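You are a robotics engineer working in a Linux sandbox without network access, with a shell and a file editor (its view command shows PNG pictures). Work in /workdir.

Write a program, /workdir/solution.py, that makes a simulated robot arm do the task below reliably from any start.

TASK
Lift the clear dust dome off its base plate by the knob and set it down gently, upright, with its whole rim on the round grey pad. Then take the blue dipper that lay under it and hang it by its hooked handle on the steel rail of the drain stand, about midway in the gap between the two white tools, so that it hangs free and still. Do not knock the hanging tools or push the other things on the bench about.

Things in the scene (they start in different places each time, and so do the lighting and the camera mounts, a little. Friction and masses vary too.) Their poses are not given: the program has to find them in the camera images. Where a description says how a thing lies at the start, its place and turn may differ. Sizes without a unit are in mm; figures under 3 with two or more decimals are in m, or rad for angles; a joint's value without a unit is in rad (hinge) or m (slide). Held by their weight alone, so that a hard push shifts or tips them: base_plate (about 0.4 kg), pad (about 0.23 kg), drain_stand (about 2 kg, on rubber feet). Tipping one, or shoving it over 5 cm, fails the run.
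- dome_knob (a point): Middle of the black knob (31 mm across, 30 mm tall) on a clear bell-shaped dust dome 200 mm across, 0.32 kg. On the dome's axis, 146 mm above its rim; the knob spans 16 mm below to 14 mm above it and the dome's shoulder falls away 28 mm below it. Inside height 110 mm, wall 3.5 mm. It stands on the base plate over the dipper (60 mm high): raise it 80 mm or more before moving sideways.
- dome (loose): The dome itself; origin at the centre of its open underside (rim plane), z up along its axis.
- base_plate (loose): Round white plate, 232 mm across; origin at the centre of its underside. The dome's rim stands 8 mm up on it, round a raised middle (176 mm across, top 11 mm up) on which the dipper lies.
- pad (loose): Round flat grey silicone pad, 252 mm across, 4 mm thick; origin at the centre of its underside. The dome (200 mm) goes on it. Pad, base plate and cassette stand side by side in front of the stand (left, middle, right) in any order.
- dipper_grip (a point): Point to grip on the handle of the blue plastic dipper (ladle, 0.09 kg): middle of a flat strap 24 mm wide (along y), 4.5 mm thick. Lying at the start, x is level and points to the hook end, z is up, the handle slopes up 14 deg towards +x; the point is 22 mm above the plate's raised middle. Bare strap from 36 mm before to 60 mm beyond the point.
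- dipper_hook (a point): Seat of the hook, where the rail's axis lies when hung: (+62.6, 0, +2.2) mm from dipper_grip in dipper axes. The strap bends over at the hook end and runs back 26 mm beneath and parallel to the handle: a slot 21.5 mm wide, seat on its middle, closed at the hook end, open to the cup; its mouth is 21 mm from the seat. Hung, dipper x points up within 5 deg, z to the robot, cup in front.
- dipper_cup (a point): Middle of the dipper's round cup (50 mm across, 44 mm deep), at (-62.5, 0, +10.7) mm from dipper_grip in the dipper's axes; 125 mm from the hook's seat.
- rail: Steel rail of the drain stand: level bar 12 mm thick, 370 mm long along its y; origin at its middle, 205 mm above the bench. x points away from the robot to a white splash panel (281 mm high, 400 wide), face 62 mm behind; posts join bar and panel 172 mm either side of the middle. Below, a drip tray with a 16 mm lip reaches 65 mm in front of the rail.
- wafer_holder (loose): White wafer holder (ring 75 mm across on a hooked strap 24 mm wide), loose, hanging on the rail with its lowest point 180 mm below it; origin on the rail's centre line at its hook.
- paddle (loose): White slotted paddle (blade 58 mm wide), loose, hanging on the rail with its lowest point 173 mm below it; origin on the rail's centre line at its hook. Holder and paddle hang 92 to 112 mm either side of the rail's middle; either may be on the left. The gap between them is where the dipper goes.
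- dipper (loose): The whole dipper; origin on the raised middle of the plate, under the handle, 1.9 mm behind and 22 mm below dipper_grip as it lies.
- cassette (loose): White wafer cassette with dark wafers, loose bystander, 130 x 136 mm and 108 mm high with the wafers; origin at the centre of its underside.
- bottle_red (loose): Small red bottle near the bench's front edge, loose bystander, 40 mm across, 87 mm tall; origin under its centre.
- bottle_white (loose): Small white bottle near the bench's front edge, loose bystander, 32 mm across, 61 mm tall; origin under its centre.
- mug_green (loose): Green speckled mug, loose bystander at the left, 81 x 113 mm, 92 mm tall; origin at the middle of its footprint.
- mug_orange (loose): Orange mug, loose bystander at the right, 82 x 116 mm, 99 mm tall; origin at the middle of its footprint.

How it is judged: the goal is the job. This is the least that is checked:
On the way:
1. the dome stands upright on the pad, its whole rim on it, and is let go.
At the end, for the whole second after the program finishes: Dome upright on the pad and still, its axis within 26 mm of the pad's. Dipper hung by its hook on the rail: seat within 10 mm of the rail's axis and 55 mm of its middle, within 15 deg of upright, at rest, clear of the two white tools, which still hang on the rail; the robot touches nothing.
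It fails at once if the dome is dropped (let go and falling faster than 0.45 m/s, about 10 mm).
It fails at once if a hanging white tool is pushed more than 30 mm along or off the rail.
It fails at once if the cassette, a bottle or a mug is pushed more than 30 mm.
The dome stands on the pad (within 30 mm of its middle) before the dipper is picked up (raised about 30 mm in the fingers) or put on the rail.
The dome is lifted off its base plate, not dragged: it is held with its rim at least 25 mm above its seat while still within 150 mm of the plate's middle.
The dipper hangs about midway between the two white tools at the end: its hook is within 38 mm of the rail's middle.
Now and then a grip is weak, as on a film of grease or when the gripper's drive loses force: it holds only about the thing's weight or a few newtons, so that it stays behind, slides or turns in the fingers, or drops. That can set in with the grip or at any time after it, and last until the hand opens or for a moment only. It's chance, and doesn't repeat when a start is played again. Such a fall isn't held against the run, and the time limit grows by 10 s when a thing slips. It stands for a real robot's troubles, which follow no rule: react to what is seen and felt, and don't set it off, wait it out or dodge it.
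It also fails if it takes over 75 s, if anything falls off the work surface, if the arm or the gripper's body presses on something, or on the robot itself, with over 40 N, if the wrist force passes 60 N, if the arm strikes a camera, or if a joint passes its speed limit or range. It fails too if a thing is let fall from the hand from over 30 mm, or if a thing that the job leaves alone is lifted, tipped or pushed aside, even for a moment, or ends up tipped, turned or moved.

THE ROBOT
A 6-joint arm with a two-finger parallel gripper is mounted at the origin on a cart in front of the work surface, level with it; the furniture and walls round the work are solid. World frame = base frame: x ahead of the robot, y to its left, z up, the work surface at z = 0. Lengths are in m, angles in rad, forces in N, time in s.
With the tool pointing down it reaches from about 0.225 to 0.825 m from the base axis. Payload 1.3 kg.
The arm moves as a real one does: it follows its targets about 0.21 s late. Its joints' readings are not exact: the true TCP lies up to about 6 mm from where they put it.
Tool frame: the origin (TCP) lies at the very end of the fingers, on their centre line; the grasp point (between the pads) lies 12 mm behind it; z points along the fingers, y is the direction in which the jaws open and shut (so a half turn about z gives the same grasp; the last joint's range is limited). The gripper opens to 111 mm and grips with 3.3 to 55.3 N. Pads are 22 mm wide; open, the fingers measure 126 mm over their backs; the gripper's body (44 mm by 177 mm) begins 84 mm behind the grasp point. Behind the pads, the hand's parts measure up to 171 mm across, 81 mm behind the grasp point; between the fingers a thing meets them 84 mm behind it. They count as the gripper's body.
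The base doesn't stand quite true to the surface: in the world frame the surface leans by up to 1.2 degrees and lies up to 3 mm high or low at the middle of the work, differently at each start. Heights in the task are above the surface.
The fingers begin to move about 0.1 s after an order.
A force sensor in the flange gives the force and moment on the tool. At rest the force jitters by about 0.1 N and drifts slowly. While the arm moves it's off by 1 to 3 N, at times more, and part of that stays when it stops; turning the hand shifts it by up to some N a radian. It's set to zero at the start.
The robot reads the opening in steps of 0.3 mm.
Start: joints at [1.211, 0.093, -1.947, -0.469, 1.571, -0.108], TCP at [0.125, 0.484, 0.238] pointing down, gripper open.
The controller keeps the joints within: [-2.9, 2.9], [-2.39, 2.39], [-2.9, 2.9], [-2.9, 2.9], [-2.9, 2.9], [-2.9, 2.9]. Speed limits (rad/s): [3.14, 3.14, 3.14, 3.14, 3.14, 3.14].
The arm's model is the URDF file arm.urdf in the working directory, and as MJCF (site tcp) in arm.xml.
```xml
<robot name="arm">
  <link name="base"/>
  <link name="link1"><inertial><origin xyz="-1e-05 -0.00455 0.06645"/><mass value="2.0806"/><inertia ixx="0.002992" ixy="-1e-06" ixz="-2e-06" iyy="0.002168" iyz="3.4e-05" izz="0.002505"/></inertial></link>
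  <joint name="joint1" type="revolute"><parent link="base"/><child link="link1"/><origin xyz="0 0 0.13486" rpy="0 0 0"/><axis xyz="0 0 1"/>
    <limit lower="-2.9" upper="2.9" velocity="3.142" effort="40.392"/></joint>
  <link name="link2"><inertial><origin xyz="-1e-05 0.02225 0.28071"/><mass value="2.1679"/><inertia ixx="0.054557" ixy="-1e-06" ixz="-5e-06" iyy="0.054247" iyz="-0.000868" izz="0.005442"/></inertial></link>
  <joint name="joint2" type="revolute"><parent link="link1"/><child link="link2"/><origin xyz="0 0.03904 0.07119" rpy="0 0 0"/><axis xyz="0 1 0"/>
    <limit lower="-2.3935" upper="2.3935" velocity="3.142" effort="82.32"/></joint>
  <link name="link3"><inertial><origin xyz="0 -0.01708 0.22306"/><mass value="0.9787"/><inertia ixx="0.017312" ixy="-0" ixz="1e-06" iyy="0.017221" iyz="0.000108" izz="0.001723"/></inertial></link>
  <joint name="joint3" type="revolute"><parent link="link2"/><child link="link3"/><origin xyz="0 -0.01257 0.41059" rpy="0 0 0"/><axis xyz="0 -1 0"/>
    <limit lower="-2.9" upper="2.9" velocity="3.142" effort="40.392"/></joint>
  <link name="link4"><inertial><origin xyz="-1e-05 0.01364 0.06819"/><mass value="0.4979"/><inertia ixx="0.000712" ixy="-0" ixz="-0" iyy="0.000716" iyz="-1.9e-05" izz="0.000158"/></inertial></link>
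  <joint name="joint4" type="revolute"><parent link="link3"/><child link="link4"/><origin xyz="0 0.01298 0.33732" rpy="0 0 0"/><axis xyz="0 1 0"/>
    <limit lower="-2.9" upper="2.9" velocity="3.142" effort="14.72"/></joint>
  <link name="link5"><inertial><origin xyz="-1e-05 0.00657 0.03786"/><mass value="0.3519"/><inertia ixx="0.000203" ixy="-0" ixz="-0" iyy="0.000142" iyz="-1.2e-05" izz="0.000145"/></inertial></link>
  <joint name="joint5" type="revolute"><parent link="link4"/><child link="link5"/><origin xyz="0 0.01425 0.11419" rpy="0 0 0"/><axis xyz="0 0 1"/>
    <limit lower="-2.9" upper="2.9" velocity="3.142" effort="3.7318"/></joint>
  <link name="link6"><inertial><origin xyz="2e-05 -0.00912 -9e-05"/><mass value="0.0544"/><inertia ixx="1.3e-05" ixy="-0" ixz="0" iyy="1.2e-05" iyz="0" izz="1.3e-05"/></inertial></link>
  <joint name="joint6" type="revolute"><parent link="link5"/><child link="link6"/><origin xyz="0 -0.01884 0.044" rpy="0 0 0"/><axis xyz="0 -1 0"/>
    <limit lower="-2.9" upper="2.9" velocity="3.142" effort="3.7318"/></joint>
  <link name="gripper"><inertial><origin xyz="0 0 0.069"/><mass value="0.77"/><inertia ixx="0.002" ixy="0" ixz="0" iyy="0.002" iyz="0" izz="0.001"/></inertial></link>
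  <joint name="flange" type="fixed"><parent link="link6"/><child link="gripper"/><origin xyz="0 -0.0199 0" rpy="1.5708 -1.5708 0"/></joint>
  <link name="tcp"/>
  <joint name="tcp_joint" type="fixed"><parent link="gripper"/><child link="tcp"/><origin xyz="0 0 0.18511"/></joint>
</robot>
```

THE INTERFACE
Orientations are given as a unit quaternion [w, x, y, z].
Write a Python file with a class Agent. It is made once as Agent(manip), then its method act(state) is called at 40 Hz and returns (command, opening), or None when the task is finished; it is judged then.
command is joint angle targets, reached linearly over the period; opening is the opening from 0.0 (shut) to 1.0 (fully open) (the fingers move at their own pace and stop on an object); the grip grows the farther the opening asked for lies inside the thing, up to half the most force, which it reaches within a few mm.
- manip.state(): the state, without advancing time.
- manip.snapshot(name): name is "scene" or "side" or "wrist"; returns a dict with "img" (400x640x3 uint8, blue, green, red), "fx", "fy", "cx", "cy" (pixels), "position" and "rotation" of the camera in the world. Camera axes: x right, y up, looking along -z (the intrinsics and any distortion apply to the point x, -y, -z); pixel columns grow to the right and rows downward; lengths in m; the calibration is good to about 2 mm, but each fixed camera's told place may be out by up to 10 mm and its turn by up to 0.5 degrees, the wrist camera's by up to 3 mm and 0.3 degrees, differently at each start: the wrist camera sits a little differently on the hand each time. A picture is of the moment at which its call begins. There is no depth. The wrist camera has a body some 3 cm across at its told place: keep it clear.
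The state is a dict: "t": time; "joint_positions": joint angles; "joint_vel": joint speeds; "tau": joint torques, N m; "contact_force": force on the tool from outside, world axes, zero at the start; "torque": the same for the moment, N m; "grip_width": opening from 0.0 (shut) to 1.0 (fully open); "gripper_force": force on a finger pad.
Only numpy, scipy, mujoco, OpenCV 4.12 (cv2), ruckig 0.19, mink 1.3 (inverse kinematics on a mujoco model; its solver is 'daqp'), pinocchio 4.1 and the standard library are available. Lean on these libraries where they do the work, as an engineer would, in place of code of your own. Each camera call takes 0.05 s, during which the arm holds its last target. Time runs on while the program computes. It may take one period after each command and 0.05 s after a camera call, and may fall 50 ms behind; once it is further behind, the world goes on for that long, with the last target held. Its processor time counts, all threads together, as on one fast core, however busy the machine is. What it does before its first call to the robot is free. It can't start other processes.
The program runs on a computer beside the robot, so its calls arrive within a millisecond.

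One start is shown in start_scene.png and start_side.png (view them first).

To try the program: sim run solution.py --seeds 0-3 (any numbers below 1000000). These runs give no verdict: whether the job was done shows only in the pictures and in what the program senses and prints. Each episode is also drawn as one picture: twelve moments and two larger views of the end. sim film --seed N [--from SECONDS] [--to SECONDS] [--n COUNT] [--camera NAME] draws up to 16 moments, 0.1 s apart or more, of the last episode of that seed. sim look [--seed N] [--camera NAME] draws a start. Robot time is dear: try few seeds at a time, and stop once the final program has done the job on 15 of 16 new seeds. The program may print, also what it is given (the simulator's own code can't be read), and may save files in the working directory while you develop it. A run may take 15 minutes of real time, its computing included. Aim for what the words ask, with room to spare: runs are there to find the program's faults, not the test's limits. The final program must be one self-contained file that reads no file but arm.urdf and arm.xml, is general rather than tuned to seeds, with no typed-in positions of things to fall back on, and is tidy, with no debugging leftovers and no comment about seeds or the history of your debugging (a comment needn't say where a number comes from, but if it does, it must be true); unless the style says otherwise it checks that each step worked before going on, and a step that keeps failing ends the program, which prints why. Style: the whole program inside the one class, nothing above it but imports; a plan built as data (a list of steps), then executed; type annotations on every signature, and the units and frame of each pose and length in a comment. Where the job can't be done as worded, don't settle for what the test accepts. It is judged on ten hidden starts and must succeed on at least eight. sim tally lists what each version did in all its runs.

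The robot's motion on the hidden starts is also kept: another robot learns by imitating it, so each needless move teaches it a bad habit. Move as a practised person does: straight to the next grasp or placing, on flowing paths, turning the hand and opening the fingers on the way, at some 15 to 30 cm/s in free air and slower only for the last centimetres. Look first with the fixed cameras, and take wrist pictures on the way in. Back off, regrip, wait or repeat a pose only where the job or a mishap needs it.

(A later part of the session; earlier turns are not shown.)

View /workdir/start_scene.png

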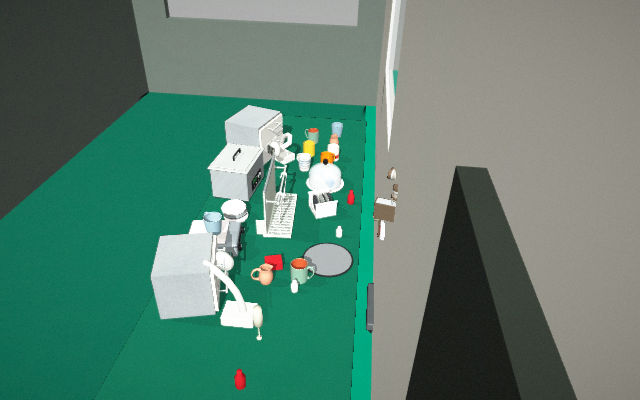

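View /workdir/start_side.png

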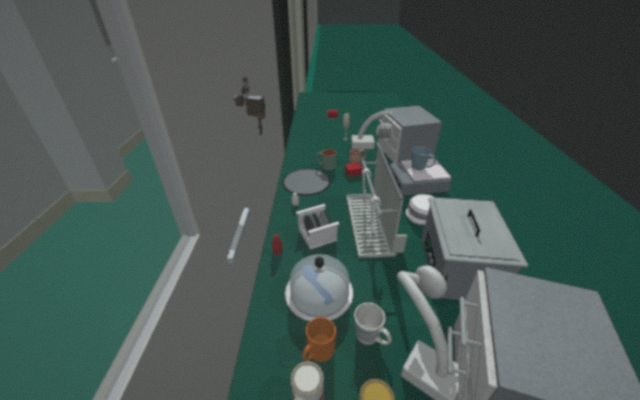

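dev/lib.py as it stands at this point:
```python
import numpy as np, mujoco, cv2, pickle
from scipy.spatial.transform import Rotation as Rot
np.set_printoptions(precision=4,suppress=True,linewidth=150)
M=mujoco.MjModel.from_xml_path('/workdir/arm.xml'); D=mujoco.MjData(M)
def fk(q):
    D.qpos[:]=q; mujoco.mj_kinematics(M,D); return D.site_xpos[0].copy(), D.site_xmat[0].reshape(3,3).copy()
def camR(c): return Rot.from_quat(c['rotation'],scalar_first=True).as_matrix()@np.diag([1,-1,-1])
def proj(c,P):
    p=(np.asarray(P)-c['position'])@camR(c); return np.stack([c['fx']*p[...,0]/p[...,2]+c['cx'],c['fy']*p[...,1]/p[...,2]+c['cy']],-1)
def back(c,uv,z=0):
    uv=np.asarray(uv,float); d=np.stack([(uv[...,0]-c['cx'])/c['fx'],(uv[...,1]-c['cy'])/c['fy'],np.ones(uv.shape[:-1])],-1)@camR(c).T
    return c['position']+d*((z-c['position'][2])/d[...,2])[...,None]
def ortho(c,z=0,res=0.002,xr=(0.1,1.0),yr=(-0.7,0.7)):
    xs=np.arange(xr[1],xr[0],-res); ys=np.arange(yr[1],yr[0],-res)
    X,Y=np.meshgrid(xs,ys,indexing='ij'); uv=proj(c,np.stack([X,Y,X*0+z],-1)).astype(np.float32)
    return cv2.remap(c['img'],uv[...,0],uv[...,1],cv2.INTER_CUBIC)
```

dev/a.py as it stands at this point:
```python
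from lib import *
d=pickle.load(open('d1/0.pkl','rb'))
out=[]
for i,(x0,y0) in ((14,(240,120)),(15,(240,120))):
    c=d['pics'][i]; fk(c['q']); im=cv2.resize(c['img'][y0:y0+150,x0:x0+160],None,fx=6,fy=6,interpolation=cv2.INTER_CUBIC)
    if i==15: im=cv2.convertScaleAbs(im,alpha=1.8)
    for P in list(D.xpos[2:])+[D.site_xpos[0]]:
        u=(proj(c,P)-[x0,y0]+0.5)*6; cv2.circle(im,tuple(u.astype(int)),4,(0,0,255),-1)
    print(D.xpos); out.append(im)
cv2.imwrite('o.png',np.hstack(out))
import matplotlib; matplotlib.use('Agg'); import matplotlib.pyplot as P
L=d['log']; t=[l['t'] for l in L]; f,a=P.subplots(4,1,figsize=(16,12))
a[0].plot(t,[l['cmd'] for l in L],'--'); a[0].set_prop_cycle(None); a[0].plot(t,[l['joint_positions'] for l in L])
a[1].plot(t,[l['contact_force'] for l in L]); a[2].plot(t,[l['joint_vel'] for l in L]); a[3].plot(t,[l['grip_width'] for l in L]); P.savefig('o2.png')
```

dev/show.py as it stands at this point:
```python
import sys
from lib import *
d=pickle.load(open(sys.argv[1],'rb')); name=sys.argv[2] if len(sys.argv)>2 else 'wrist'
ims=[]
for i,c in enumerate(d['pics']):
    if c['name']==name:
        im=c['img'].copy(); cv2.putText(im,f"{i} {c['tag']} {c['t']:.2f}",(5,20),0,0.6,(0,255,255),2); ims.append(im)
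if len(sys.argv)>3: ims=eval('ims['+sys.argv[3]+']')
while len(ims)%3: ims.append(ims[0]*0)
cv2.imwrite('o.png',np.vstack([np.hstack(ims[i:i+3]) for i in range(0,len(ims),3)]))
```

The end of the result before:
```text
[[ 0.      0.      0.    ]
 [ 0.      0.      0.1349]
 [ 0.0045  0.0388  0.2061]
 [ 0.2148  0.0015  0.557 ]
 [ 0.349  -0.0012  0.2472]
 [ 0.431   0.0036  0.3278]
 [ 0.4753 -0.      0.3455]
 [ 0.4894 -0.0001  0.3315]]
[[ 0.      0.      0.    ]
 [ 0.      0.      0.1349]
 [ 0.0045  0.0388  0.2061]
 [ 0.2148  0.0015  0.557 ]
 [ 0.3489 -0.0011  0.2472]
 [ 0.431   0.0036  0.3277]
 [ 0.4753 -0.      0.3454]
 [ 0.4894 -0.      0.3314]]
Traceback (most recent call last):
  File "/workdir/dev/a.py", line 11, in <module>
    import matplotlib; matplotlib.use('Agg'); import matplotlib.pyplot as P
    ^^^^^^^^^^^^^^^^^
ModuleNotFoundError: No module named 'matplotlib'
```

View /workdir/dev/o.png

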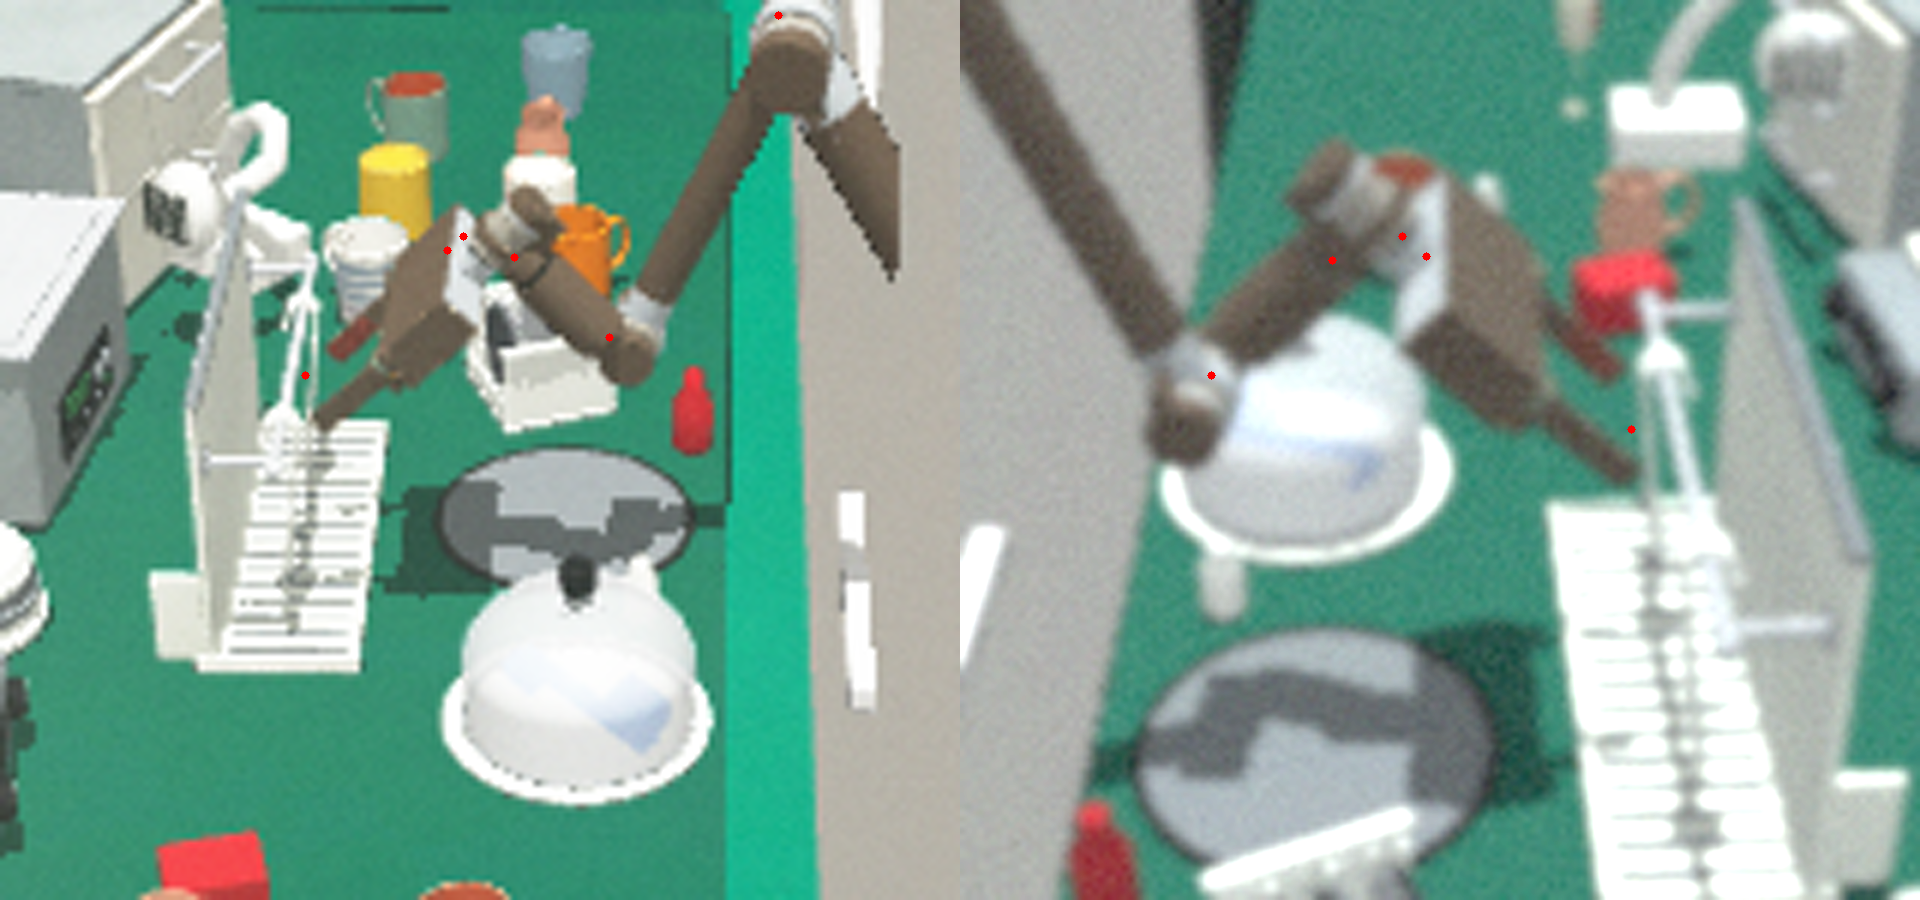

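```bash
cd /workdir/dev; cat >> lib.py <<'E'
def plot(series,t,fn,W=1600,H=240):
    ims=[]
    cols=[(255,0,0),(0,160,0),(0,0,255),(200,0,200),(0,170,200),(0,0,0)]
    t=np.array(t)
    for name,y in series:
        y=np.array(y,float).reshape(len(t),-1); im=np.full((H,W,3),255,np.uint8); lo,hi=y.min(),y.max()+1e-9
        X=(t-t[0])/(t[-1]-t[0])*(W-1)
        for s in range(int(t[0])+1,int(t[-1])+1):
            x=int((s-t[0])/(t[-1]-t[0])*(W-1)); cv2.line(im,(x,0),(x,H),(225,225,225)); cv2.putText(im,str(s),(x,H-3),0,0.35,(0,0,0))
        for j in range(y.shape[1]): cv2.polylines(im,[np.c_[X,(hi-y[:,j])/(hi-lo)*(H-20)+10].astype(np.int32)],False,cols[j%6],1,cv2.LINE_AA)
        cv2.putText(im,f'{name} [{lo:.3f},{hi:.3f}]',(5,14),0,0.5,(0,0,0)); im[-1]=0; ims.append(im)
    cv2.imwrite(fn,np.vstack(ims))
E
cat > a.py <<'E'
from lib import *
d=pickle.load(open('d1/0.pkl','rb'))
A=np.zeros((3,3));b=np.zeros(3)
for i in range(2,9):
    c=d['pics'][i]; m=(c['img'].max(2)<32).astype(np.uint8); m=cv2.morphologyEx(m,cv2.MORPH_OPEN,np.ones((7,7)))
    n,l,st,ce=cv2.connectedComponentsWithStats(m)
    p,R=fk(c['q'])
    for k in range(1,n):
        if ce[k][1]<270 and st[k,4]>800 and st[k,2]<75: print(i,st[k],back(c,ce[k],0.154), R.T@(c['position']-p))
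for i in (8,9,10):
    c=d['pics'][i]; cv2.imwrite(f'p{i}.png',ortho(c,0.004,0.001,(0.25,0.55),(-0.25,0.05)))
cv2.imwrite('o.png',np.hstack([cv2.imread(f'p{i}.png') for i in (8,9,10)]))
L=d['log']; t=[l['t'] for l in L]
plot([('q',[np.r_[l['cmd'][[0,1,5]],l['joint_positions'][[0,1,5]]] for l in L]),('F',[l['contact_force'] for l in L]),('v',[l['joint_vel'] for l in L]),('w',[l['grip_width'] for l in L])],t,'o2.png')
E
python3 a.py
```

View /workdir/dev/o.png

View /workdir/dev/o2.png

```text
2 [ 480  196   53   47 1892] [0.3848 0.2106 0.154 ] [ 0.0847  0.0192 -0.1654]
3 [ 299  182   41   44 1476] [0.3809 0.2139 0.154 ] [ 0.0847  0.0192 -0.1654]
4 [ 297  198   45   50 1866] [0.3808 0.2138 0.154 ] [ 0.0847  0.0192 -0.1654]
5 [ 290  216   58   65 3063] [0.3806 0.2135 0.154 ] [ 0.0847  0.0192 -0.1654]
6 [ 289  188   50   56 2278] [0.3803 0.2148 0.154 ] [ 0.0847  0.0192 -0.1654]
7 [ 290  171   41   45 1489] [0.3801 0.2161 0.154 ] [ 0.0847  0.0192 -0.1654]
8 [  26  201   55   43 1859] [0.3791 0.2223 0.154 ] [ 0.0847  0.0192 -0.1654]
```

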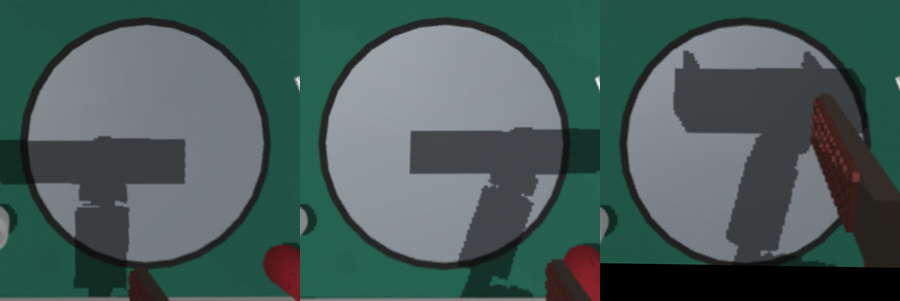

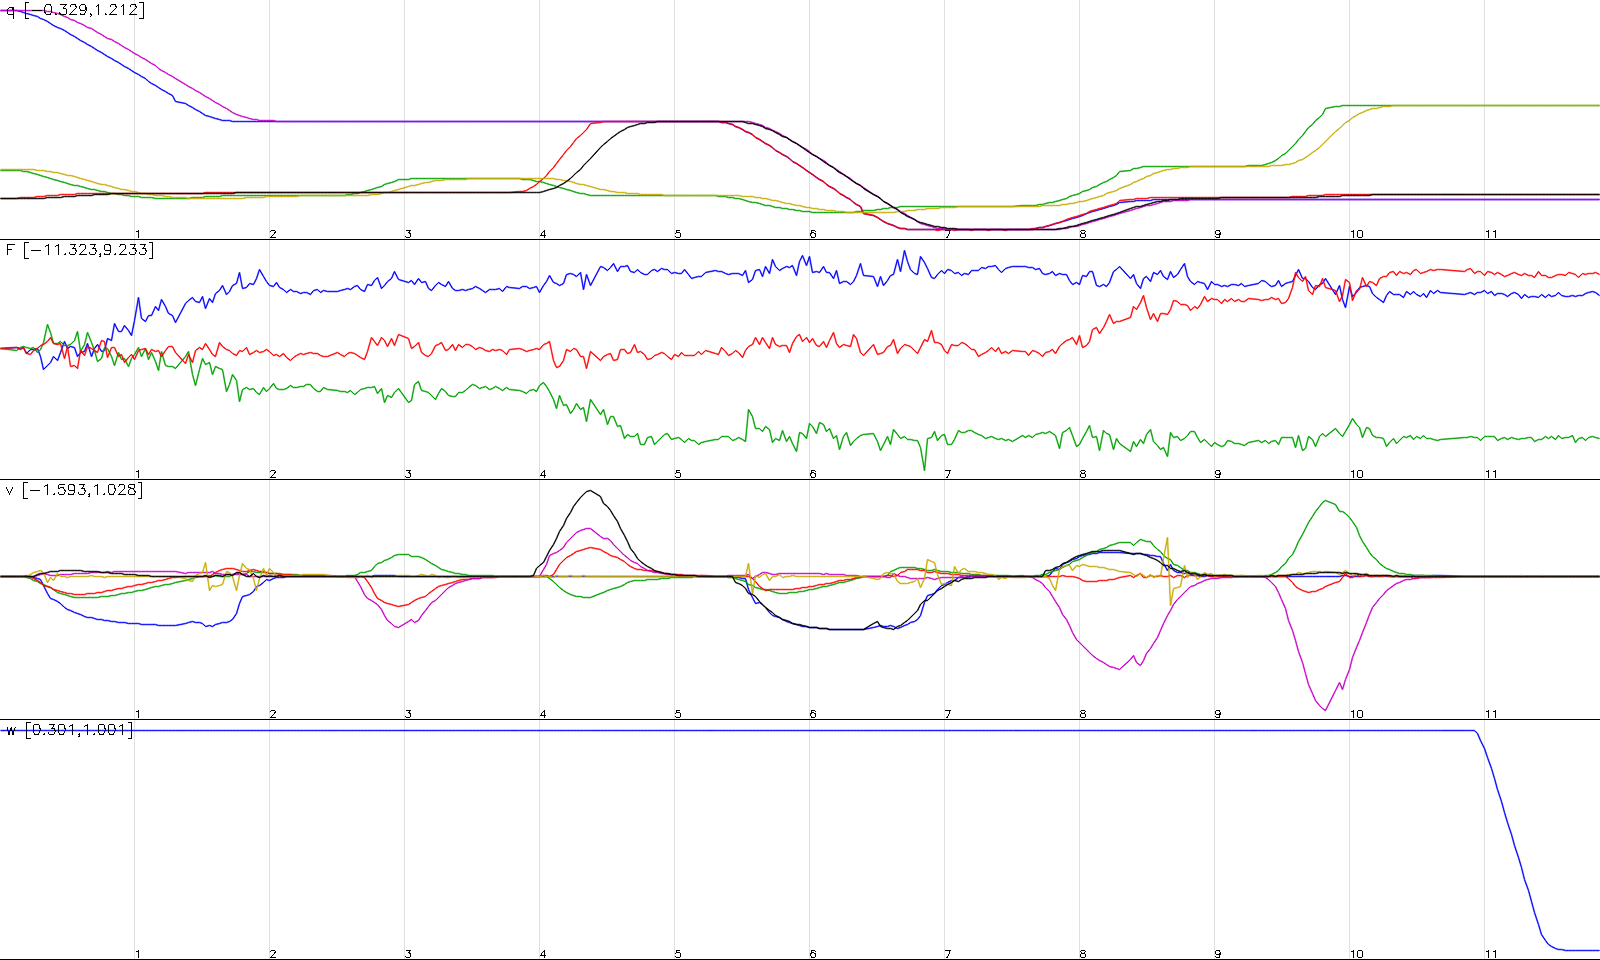

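```bash
cd /workdir/dev; cat > a.py <<'E'
from lib import *
d=pickle.load(open('d1/0.pkl','rb'))
ims=[]
for i in (3,5,7):
    c=d['pics'][i]; im=ortho(c,0.033,0.0005,(0.25,0.51),(0.085,0.345)); ims.append(im)
im2=[]
for i in (11,12,13):
    c=d['pics'][i]; im2.append(ortho(c,0.205,0.001,(0.55,0.8),(-0.26,0.26)))
cv2.imwrite('o.png',np.vstack([np.hstack([i[:520,:520] for i in ims]),np.hstack([i[:,:520] for i in im2])]))
E
python3 a.py
```

View /workdir/dev/o.png

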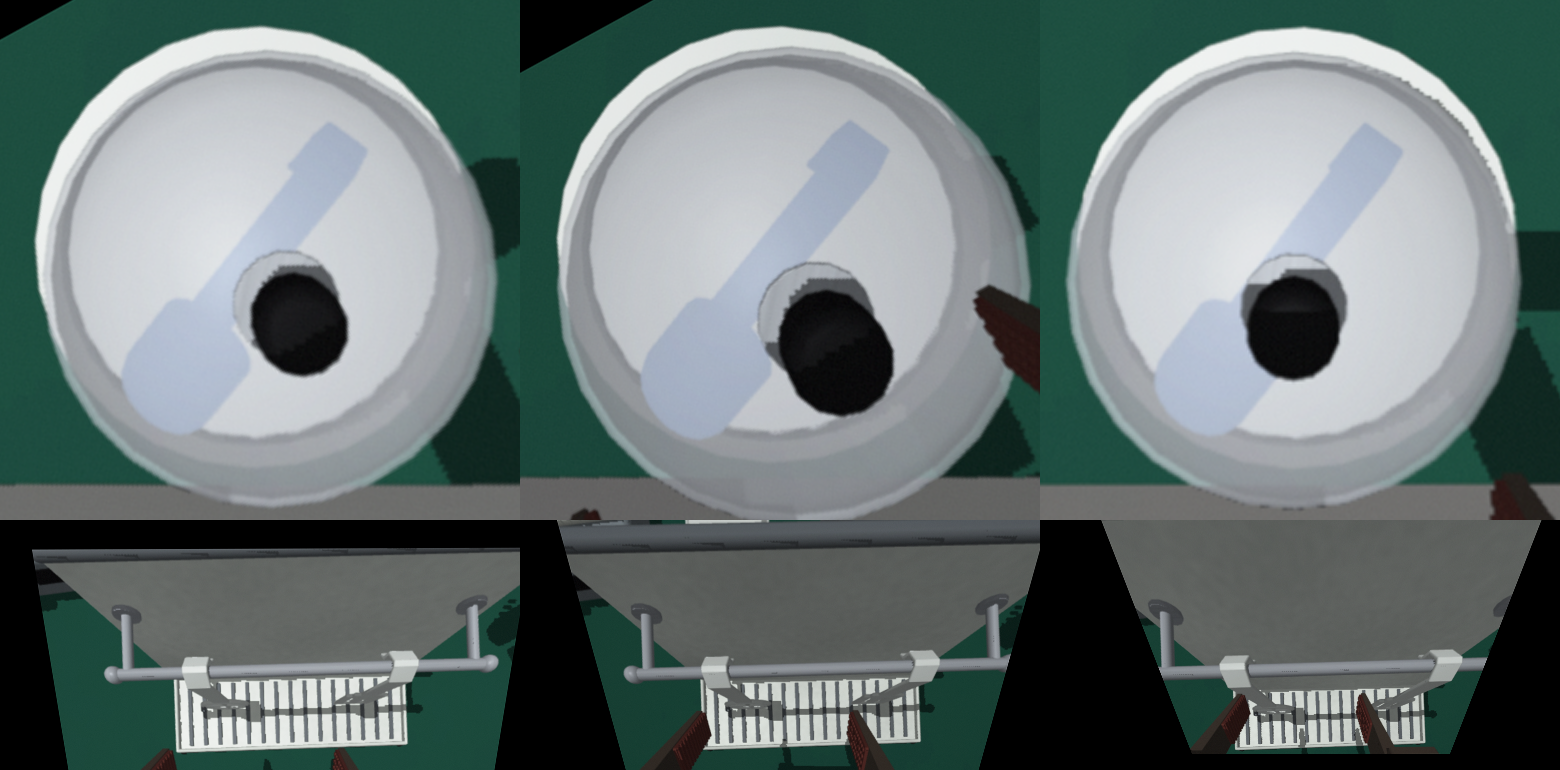

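```bash
cd /workdir; mkdir -p dev/d2; (cat dev/core.py; cat <<'E'
class Agent(Core):
    out='/workdir/dev/d2'
    def hand(s,g,yaw,tilt):
        p=np.r_[g,yaw,tilt,0]; p[:3]+=0.012*s.rot(p)[:,2]; return p
    def film(s,tag,extra=0.3,dt=0.4):
        while s.t<s.tend+extra:
            yield from s.sleep(min(dt,s.tend+extra-s.t)); s.snap('wrist',tag)
    def run(s):
        s.open=0.6
        s.go(s.hand([0.38,0.215,0.22],0.5,0)); s.go(s.hand([0.38,0.215,0.150],0.5,0),0.12,0.3)
        yield from s.wait(0.4); s.snap('wrist','knob'); s.open=0
        yield from s.sleep(0.7); s.snap('wrist','held'); print(s.st)
        s.go(s.hand([0.38,0.215,0.27],0.5,0),0.2); s.go(s.hand([0.407,-0.096,0.27],-0.2,0),0.25,0.3); s.go(s.hand([0.407,-0.096,0.16],-0.2,0),0.2,0.3)
        yield from s.film('carry',0.0,0.55); s.snap('scene'); s.snap('side')
        f0=s.st['contact_force'][2]
        s.go(s.hand([0.407,-0.096,0.135],-0.2,0),0.015)
        while s.t<s.tend+0.3 and s.st['contact_force'][2]-f0<3: yield
        p=s.fk(s.st['joint_positions']); print('touch',s.t,p); s.base=p; s.goal=p.copy(); s.strokes=[]; s.tend=s.t
        yield from s.sleep(0.3); s.open=0.5; yield from s.sleep(0.4)
        a=np.radians(52); h=np.radians(-35); G=np.array([0.377,0.2175,0.034])
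        s.go(s.hand([0.407,-0.096,0.22],-0.2,0)); s.go(s.hand(G+[0,0,0.17],h,-0.3),0.25,0.2)
        yield from s.film('to',0.2,0.7)
        s.go(s.hand(G+[0.02,-0.014,0.06],h,-a),0.2); s.go(s.hand(G,h,-a),0.06,0.2)
        yield from s.film('down',0.4,0.6); s.snap('scene'); s.snap('side'); s.open=0
        yield from s.sleep(0.7); s.snap('wrist','held'); print(s.st)
        th=np.radians(82); yaw=np.radians(1.8); X=np.array([np.cos(yaw),np.sin(yaw),0]); Z=np.array([0,0,1.])
        x=np.cos(th)*X+np.sin(th)*Z; z=np.cos(th)*Z-np.sin(th)*X; e=np.radians(14); u=np.cos(e)*x+np.sin(e)*z; n=np.cos(e)*z-np.sin(e)*x
        H=np.array([0.652,-0.041,0.206])-0.0626*x-0.0022*z
        s.go(s.hand(G+[0,0,0.15],h,-a),0.2); s.go(s.hand(H+0.06*u+0.07*n,yaw,th-a),0.2,0.3)
        yield from s.film('carry',0.3,0.7)
        s.go(s.hand(H+0.04*u,yaw,th-a),0.08); yield from s.film('in',0.4,0.7)
        f0=s.st['contact_force'].copy()
        s.go(s.hand(H,yaw,th-a),0.03); yield from s.film('hook',0.4,0.9); print(s.st['contact_force']-f0)
        s.snap('scene'); s.snap('side'); s.open=0.45
        for i in range(14):
            yield from s.sleep(0.1); s.snap('wrist','swing')
        p=s.goal.copy(); p[:3]-=0.06*s.rot(p)[:,2]; s.go(p,0.1); yield from s.film('out',1.0,0.2)
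E
) > dev/probe2.py; sim run dev/probe2.py --seeds 0; cd dev; python3 show.py d2/0.pkl wrist :15; cp o.png o3.png; python3 show.py d2/0.pkl wrist 15:30
```

View /workdir/dev/o3.png

View /workdir/dev/o.png

```text
seed 0: stopped at 13.37 s: the force at the wrist passed 60 N (13.37 s)
  peaks (forces smoothed over 0.04 s; joint_speed as a share of its limit): {'wrist_N': 61.11, 'joint_speed': 0.97}
  printed:
    {'t': 3.7, 'joint_positions': array([ 0.39131414,  0.12332668, -2.28956615, -0.84225816,  1.56995094,
           -0.10710525]), 'joint_vel': array([ 0.00306778,  0.00208559,  0.00037646,  0.00070559, -0.00428406,
            0.00324962]), 'tau': array([ 1.77354508, -3.65742853,  4.39722012, -3.12150052, -0.05268699,
           -0.10637554]), 'contact_force': array([ 6.23899922, -4.25767317, -0.06529025]), 'torque': array([-0.13856174, -0.24227767, -0.05577475]), 'gripper_force': 27.650080943385547, 'grip_width': 0.268772498200144}
    touch 9.15 [ 4.07019118e-01 -9.60216869e-02  1.23076985e-01 -2.00030647e-01
      8.43025038e-05 -9.60113871e-06]
seed 0 drawn, picture: /workdir/pics/film_4_0.png
1 run
Traceback (most recent call last):
  File "/workdir/dev/show.py", line 3, in <module>
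    d=pickle.load(open(sys.argv[1],'rb')); name=sys.argv[2] if len(sys.argv)>2 else 'wrist'
                  ~~~~^^^^^^^^^^^^^^^^^^
FileNotFoundError: [Errno 2] No such file or directory: 'd2/0.pkl'
Traceback (most recent call last):
  File "/workdir/dev/show.py", line 3, in <module>
    d=pickle.load(open(sys.argv[1],'rb')); name=sys.argv[2] if len(sys.argv)>2 else 'wrist'
                  ~~~~^^^^^^^^^^^^^^^^^^
FileNotFoundError: [Errno 2] No such file or directory: 'd2/0.pkl'
```

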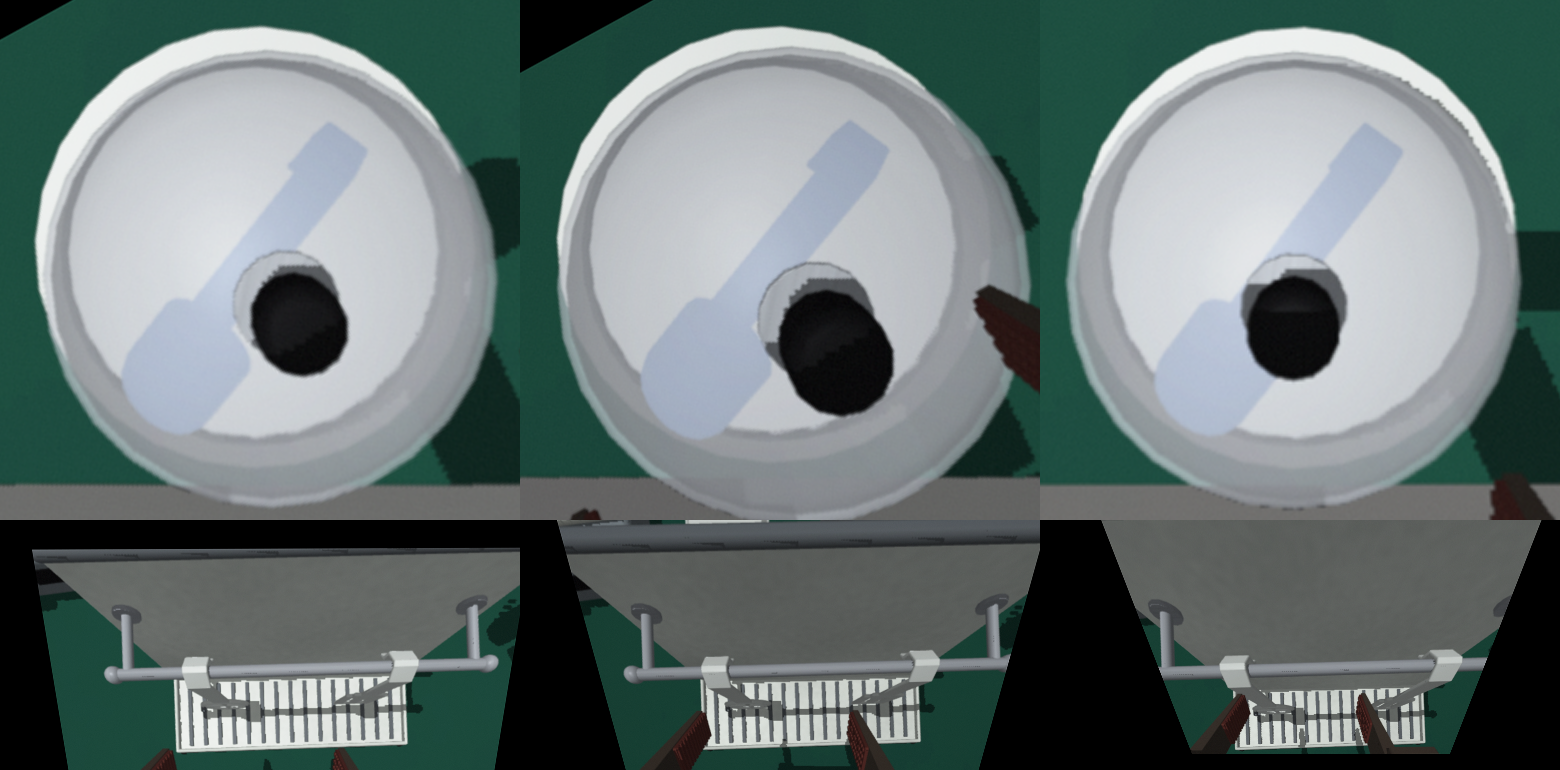

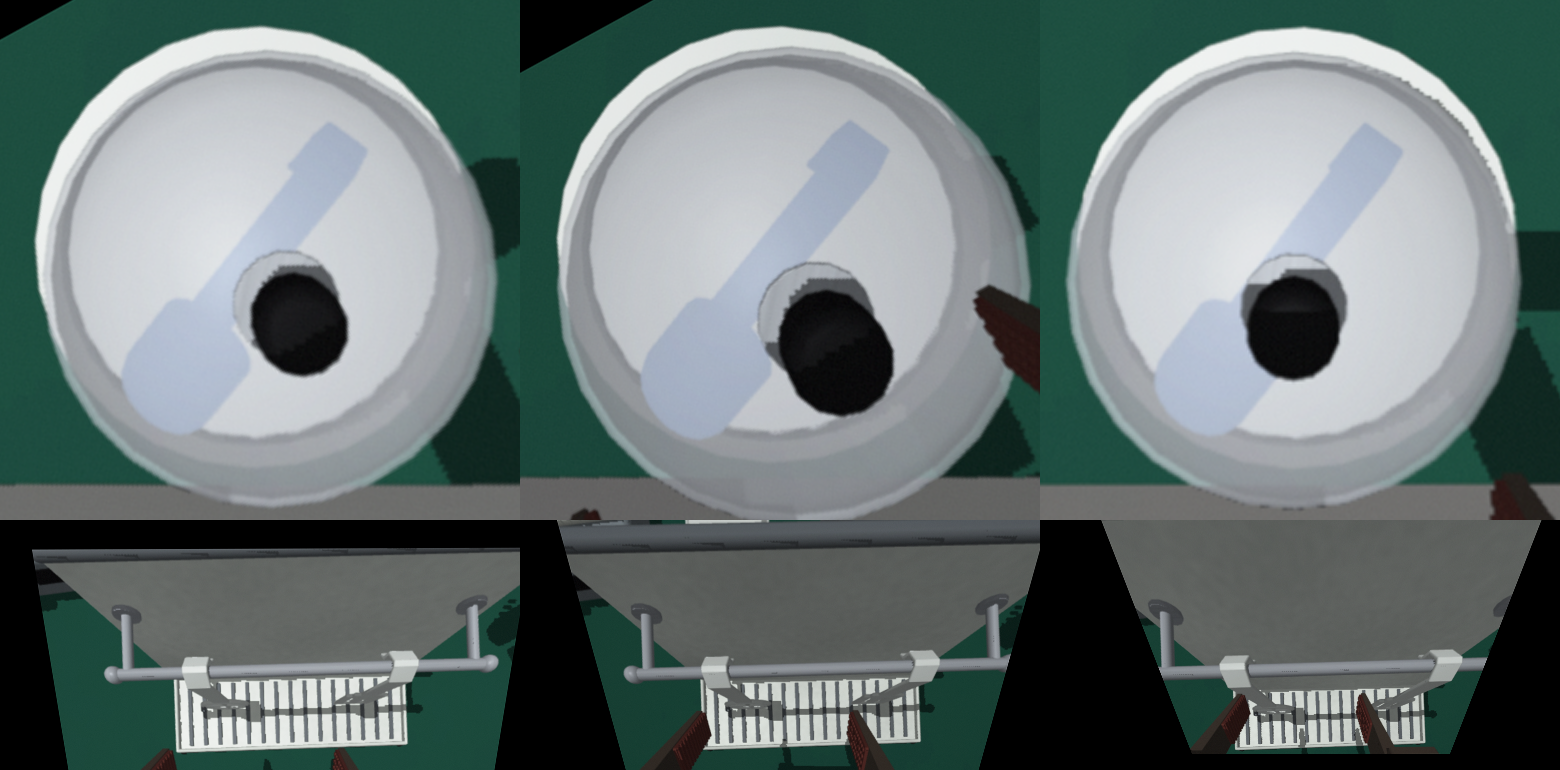

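```bash
cd /workdir; sim film --seed 0 --from 3.5 --to 13.4 --n 16 --camera wrist; sim film --seed 0 --from 11.9 --to 13.4 --n 6 --camera side
```

View /workdir/pics/film_4_0.png

```text
picture: /workdir/pics/part_0_0.png
picture: /workdir/pics/part_1_0.png
```

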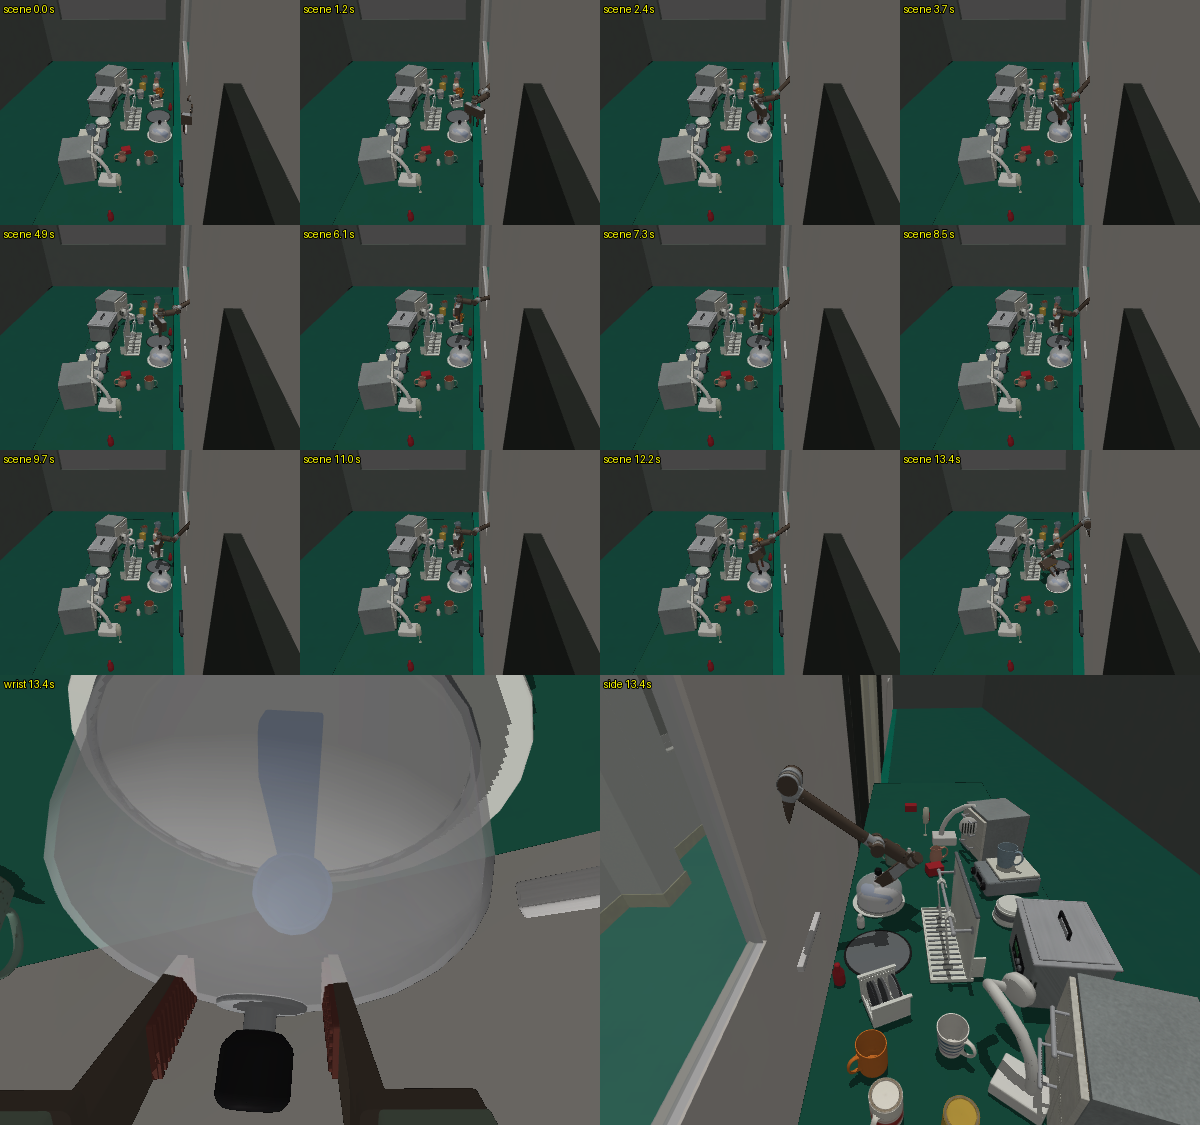

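View /workdir/pics/part_0_0.png

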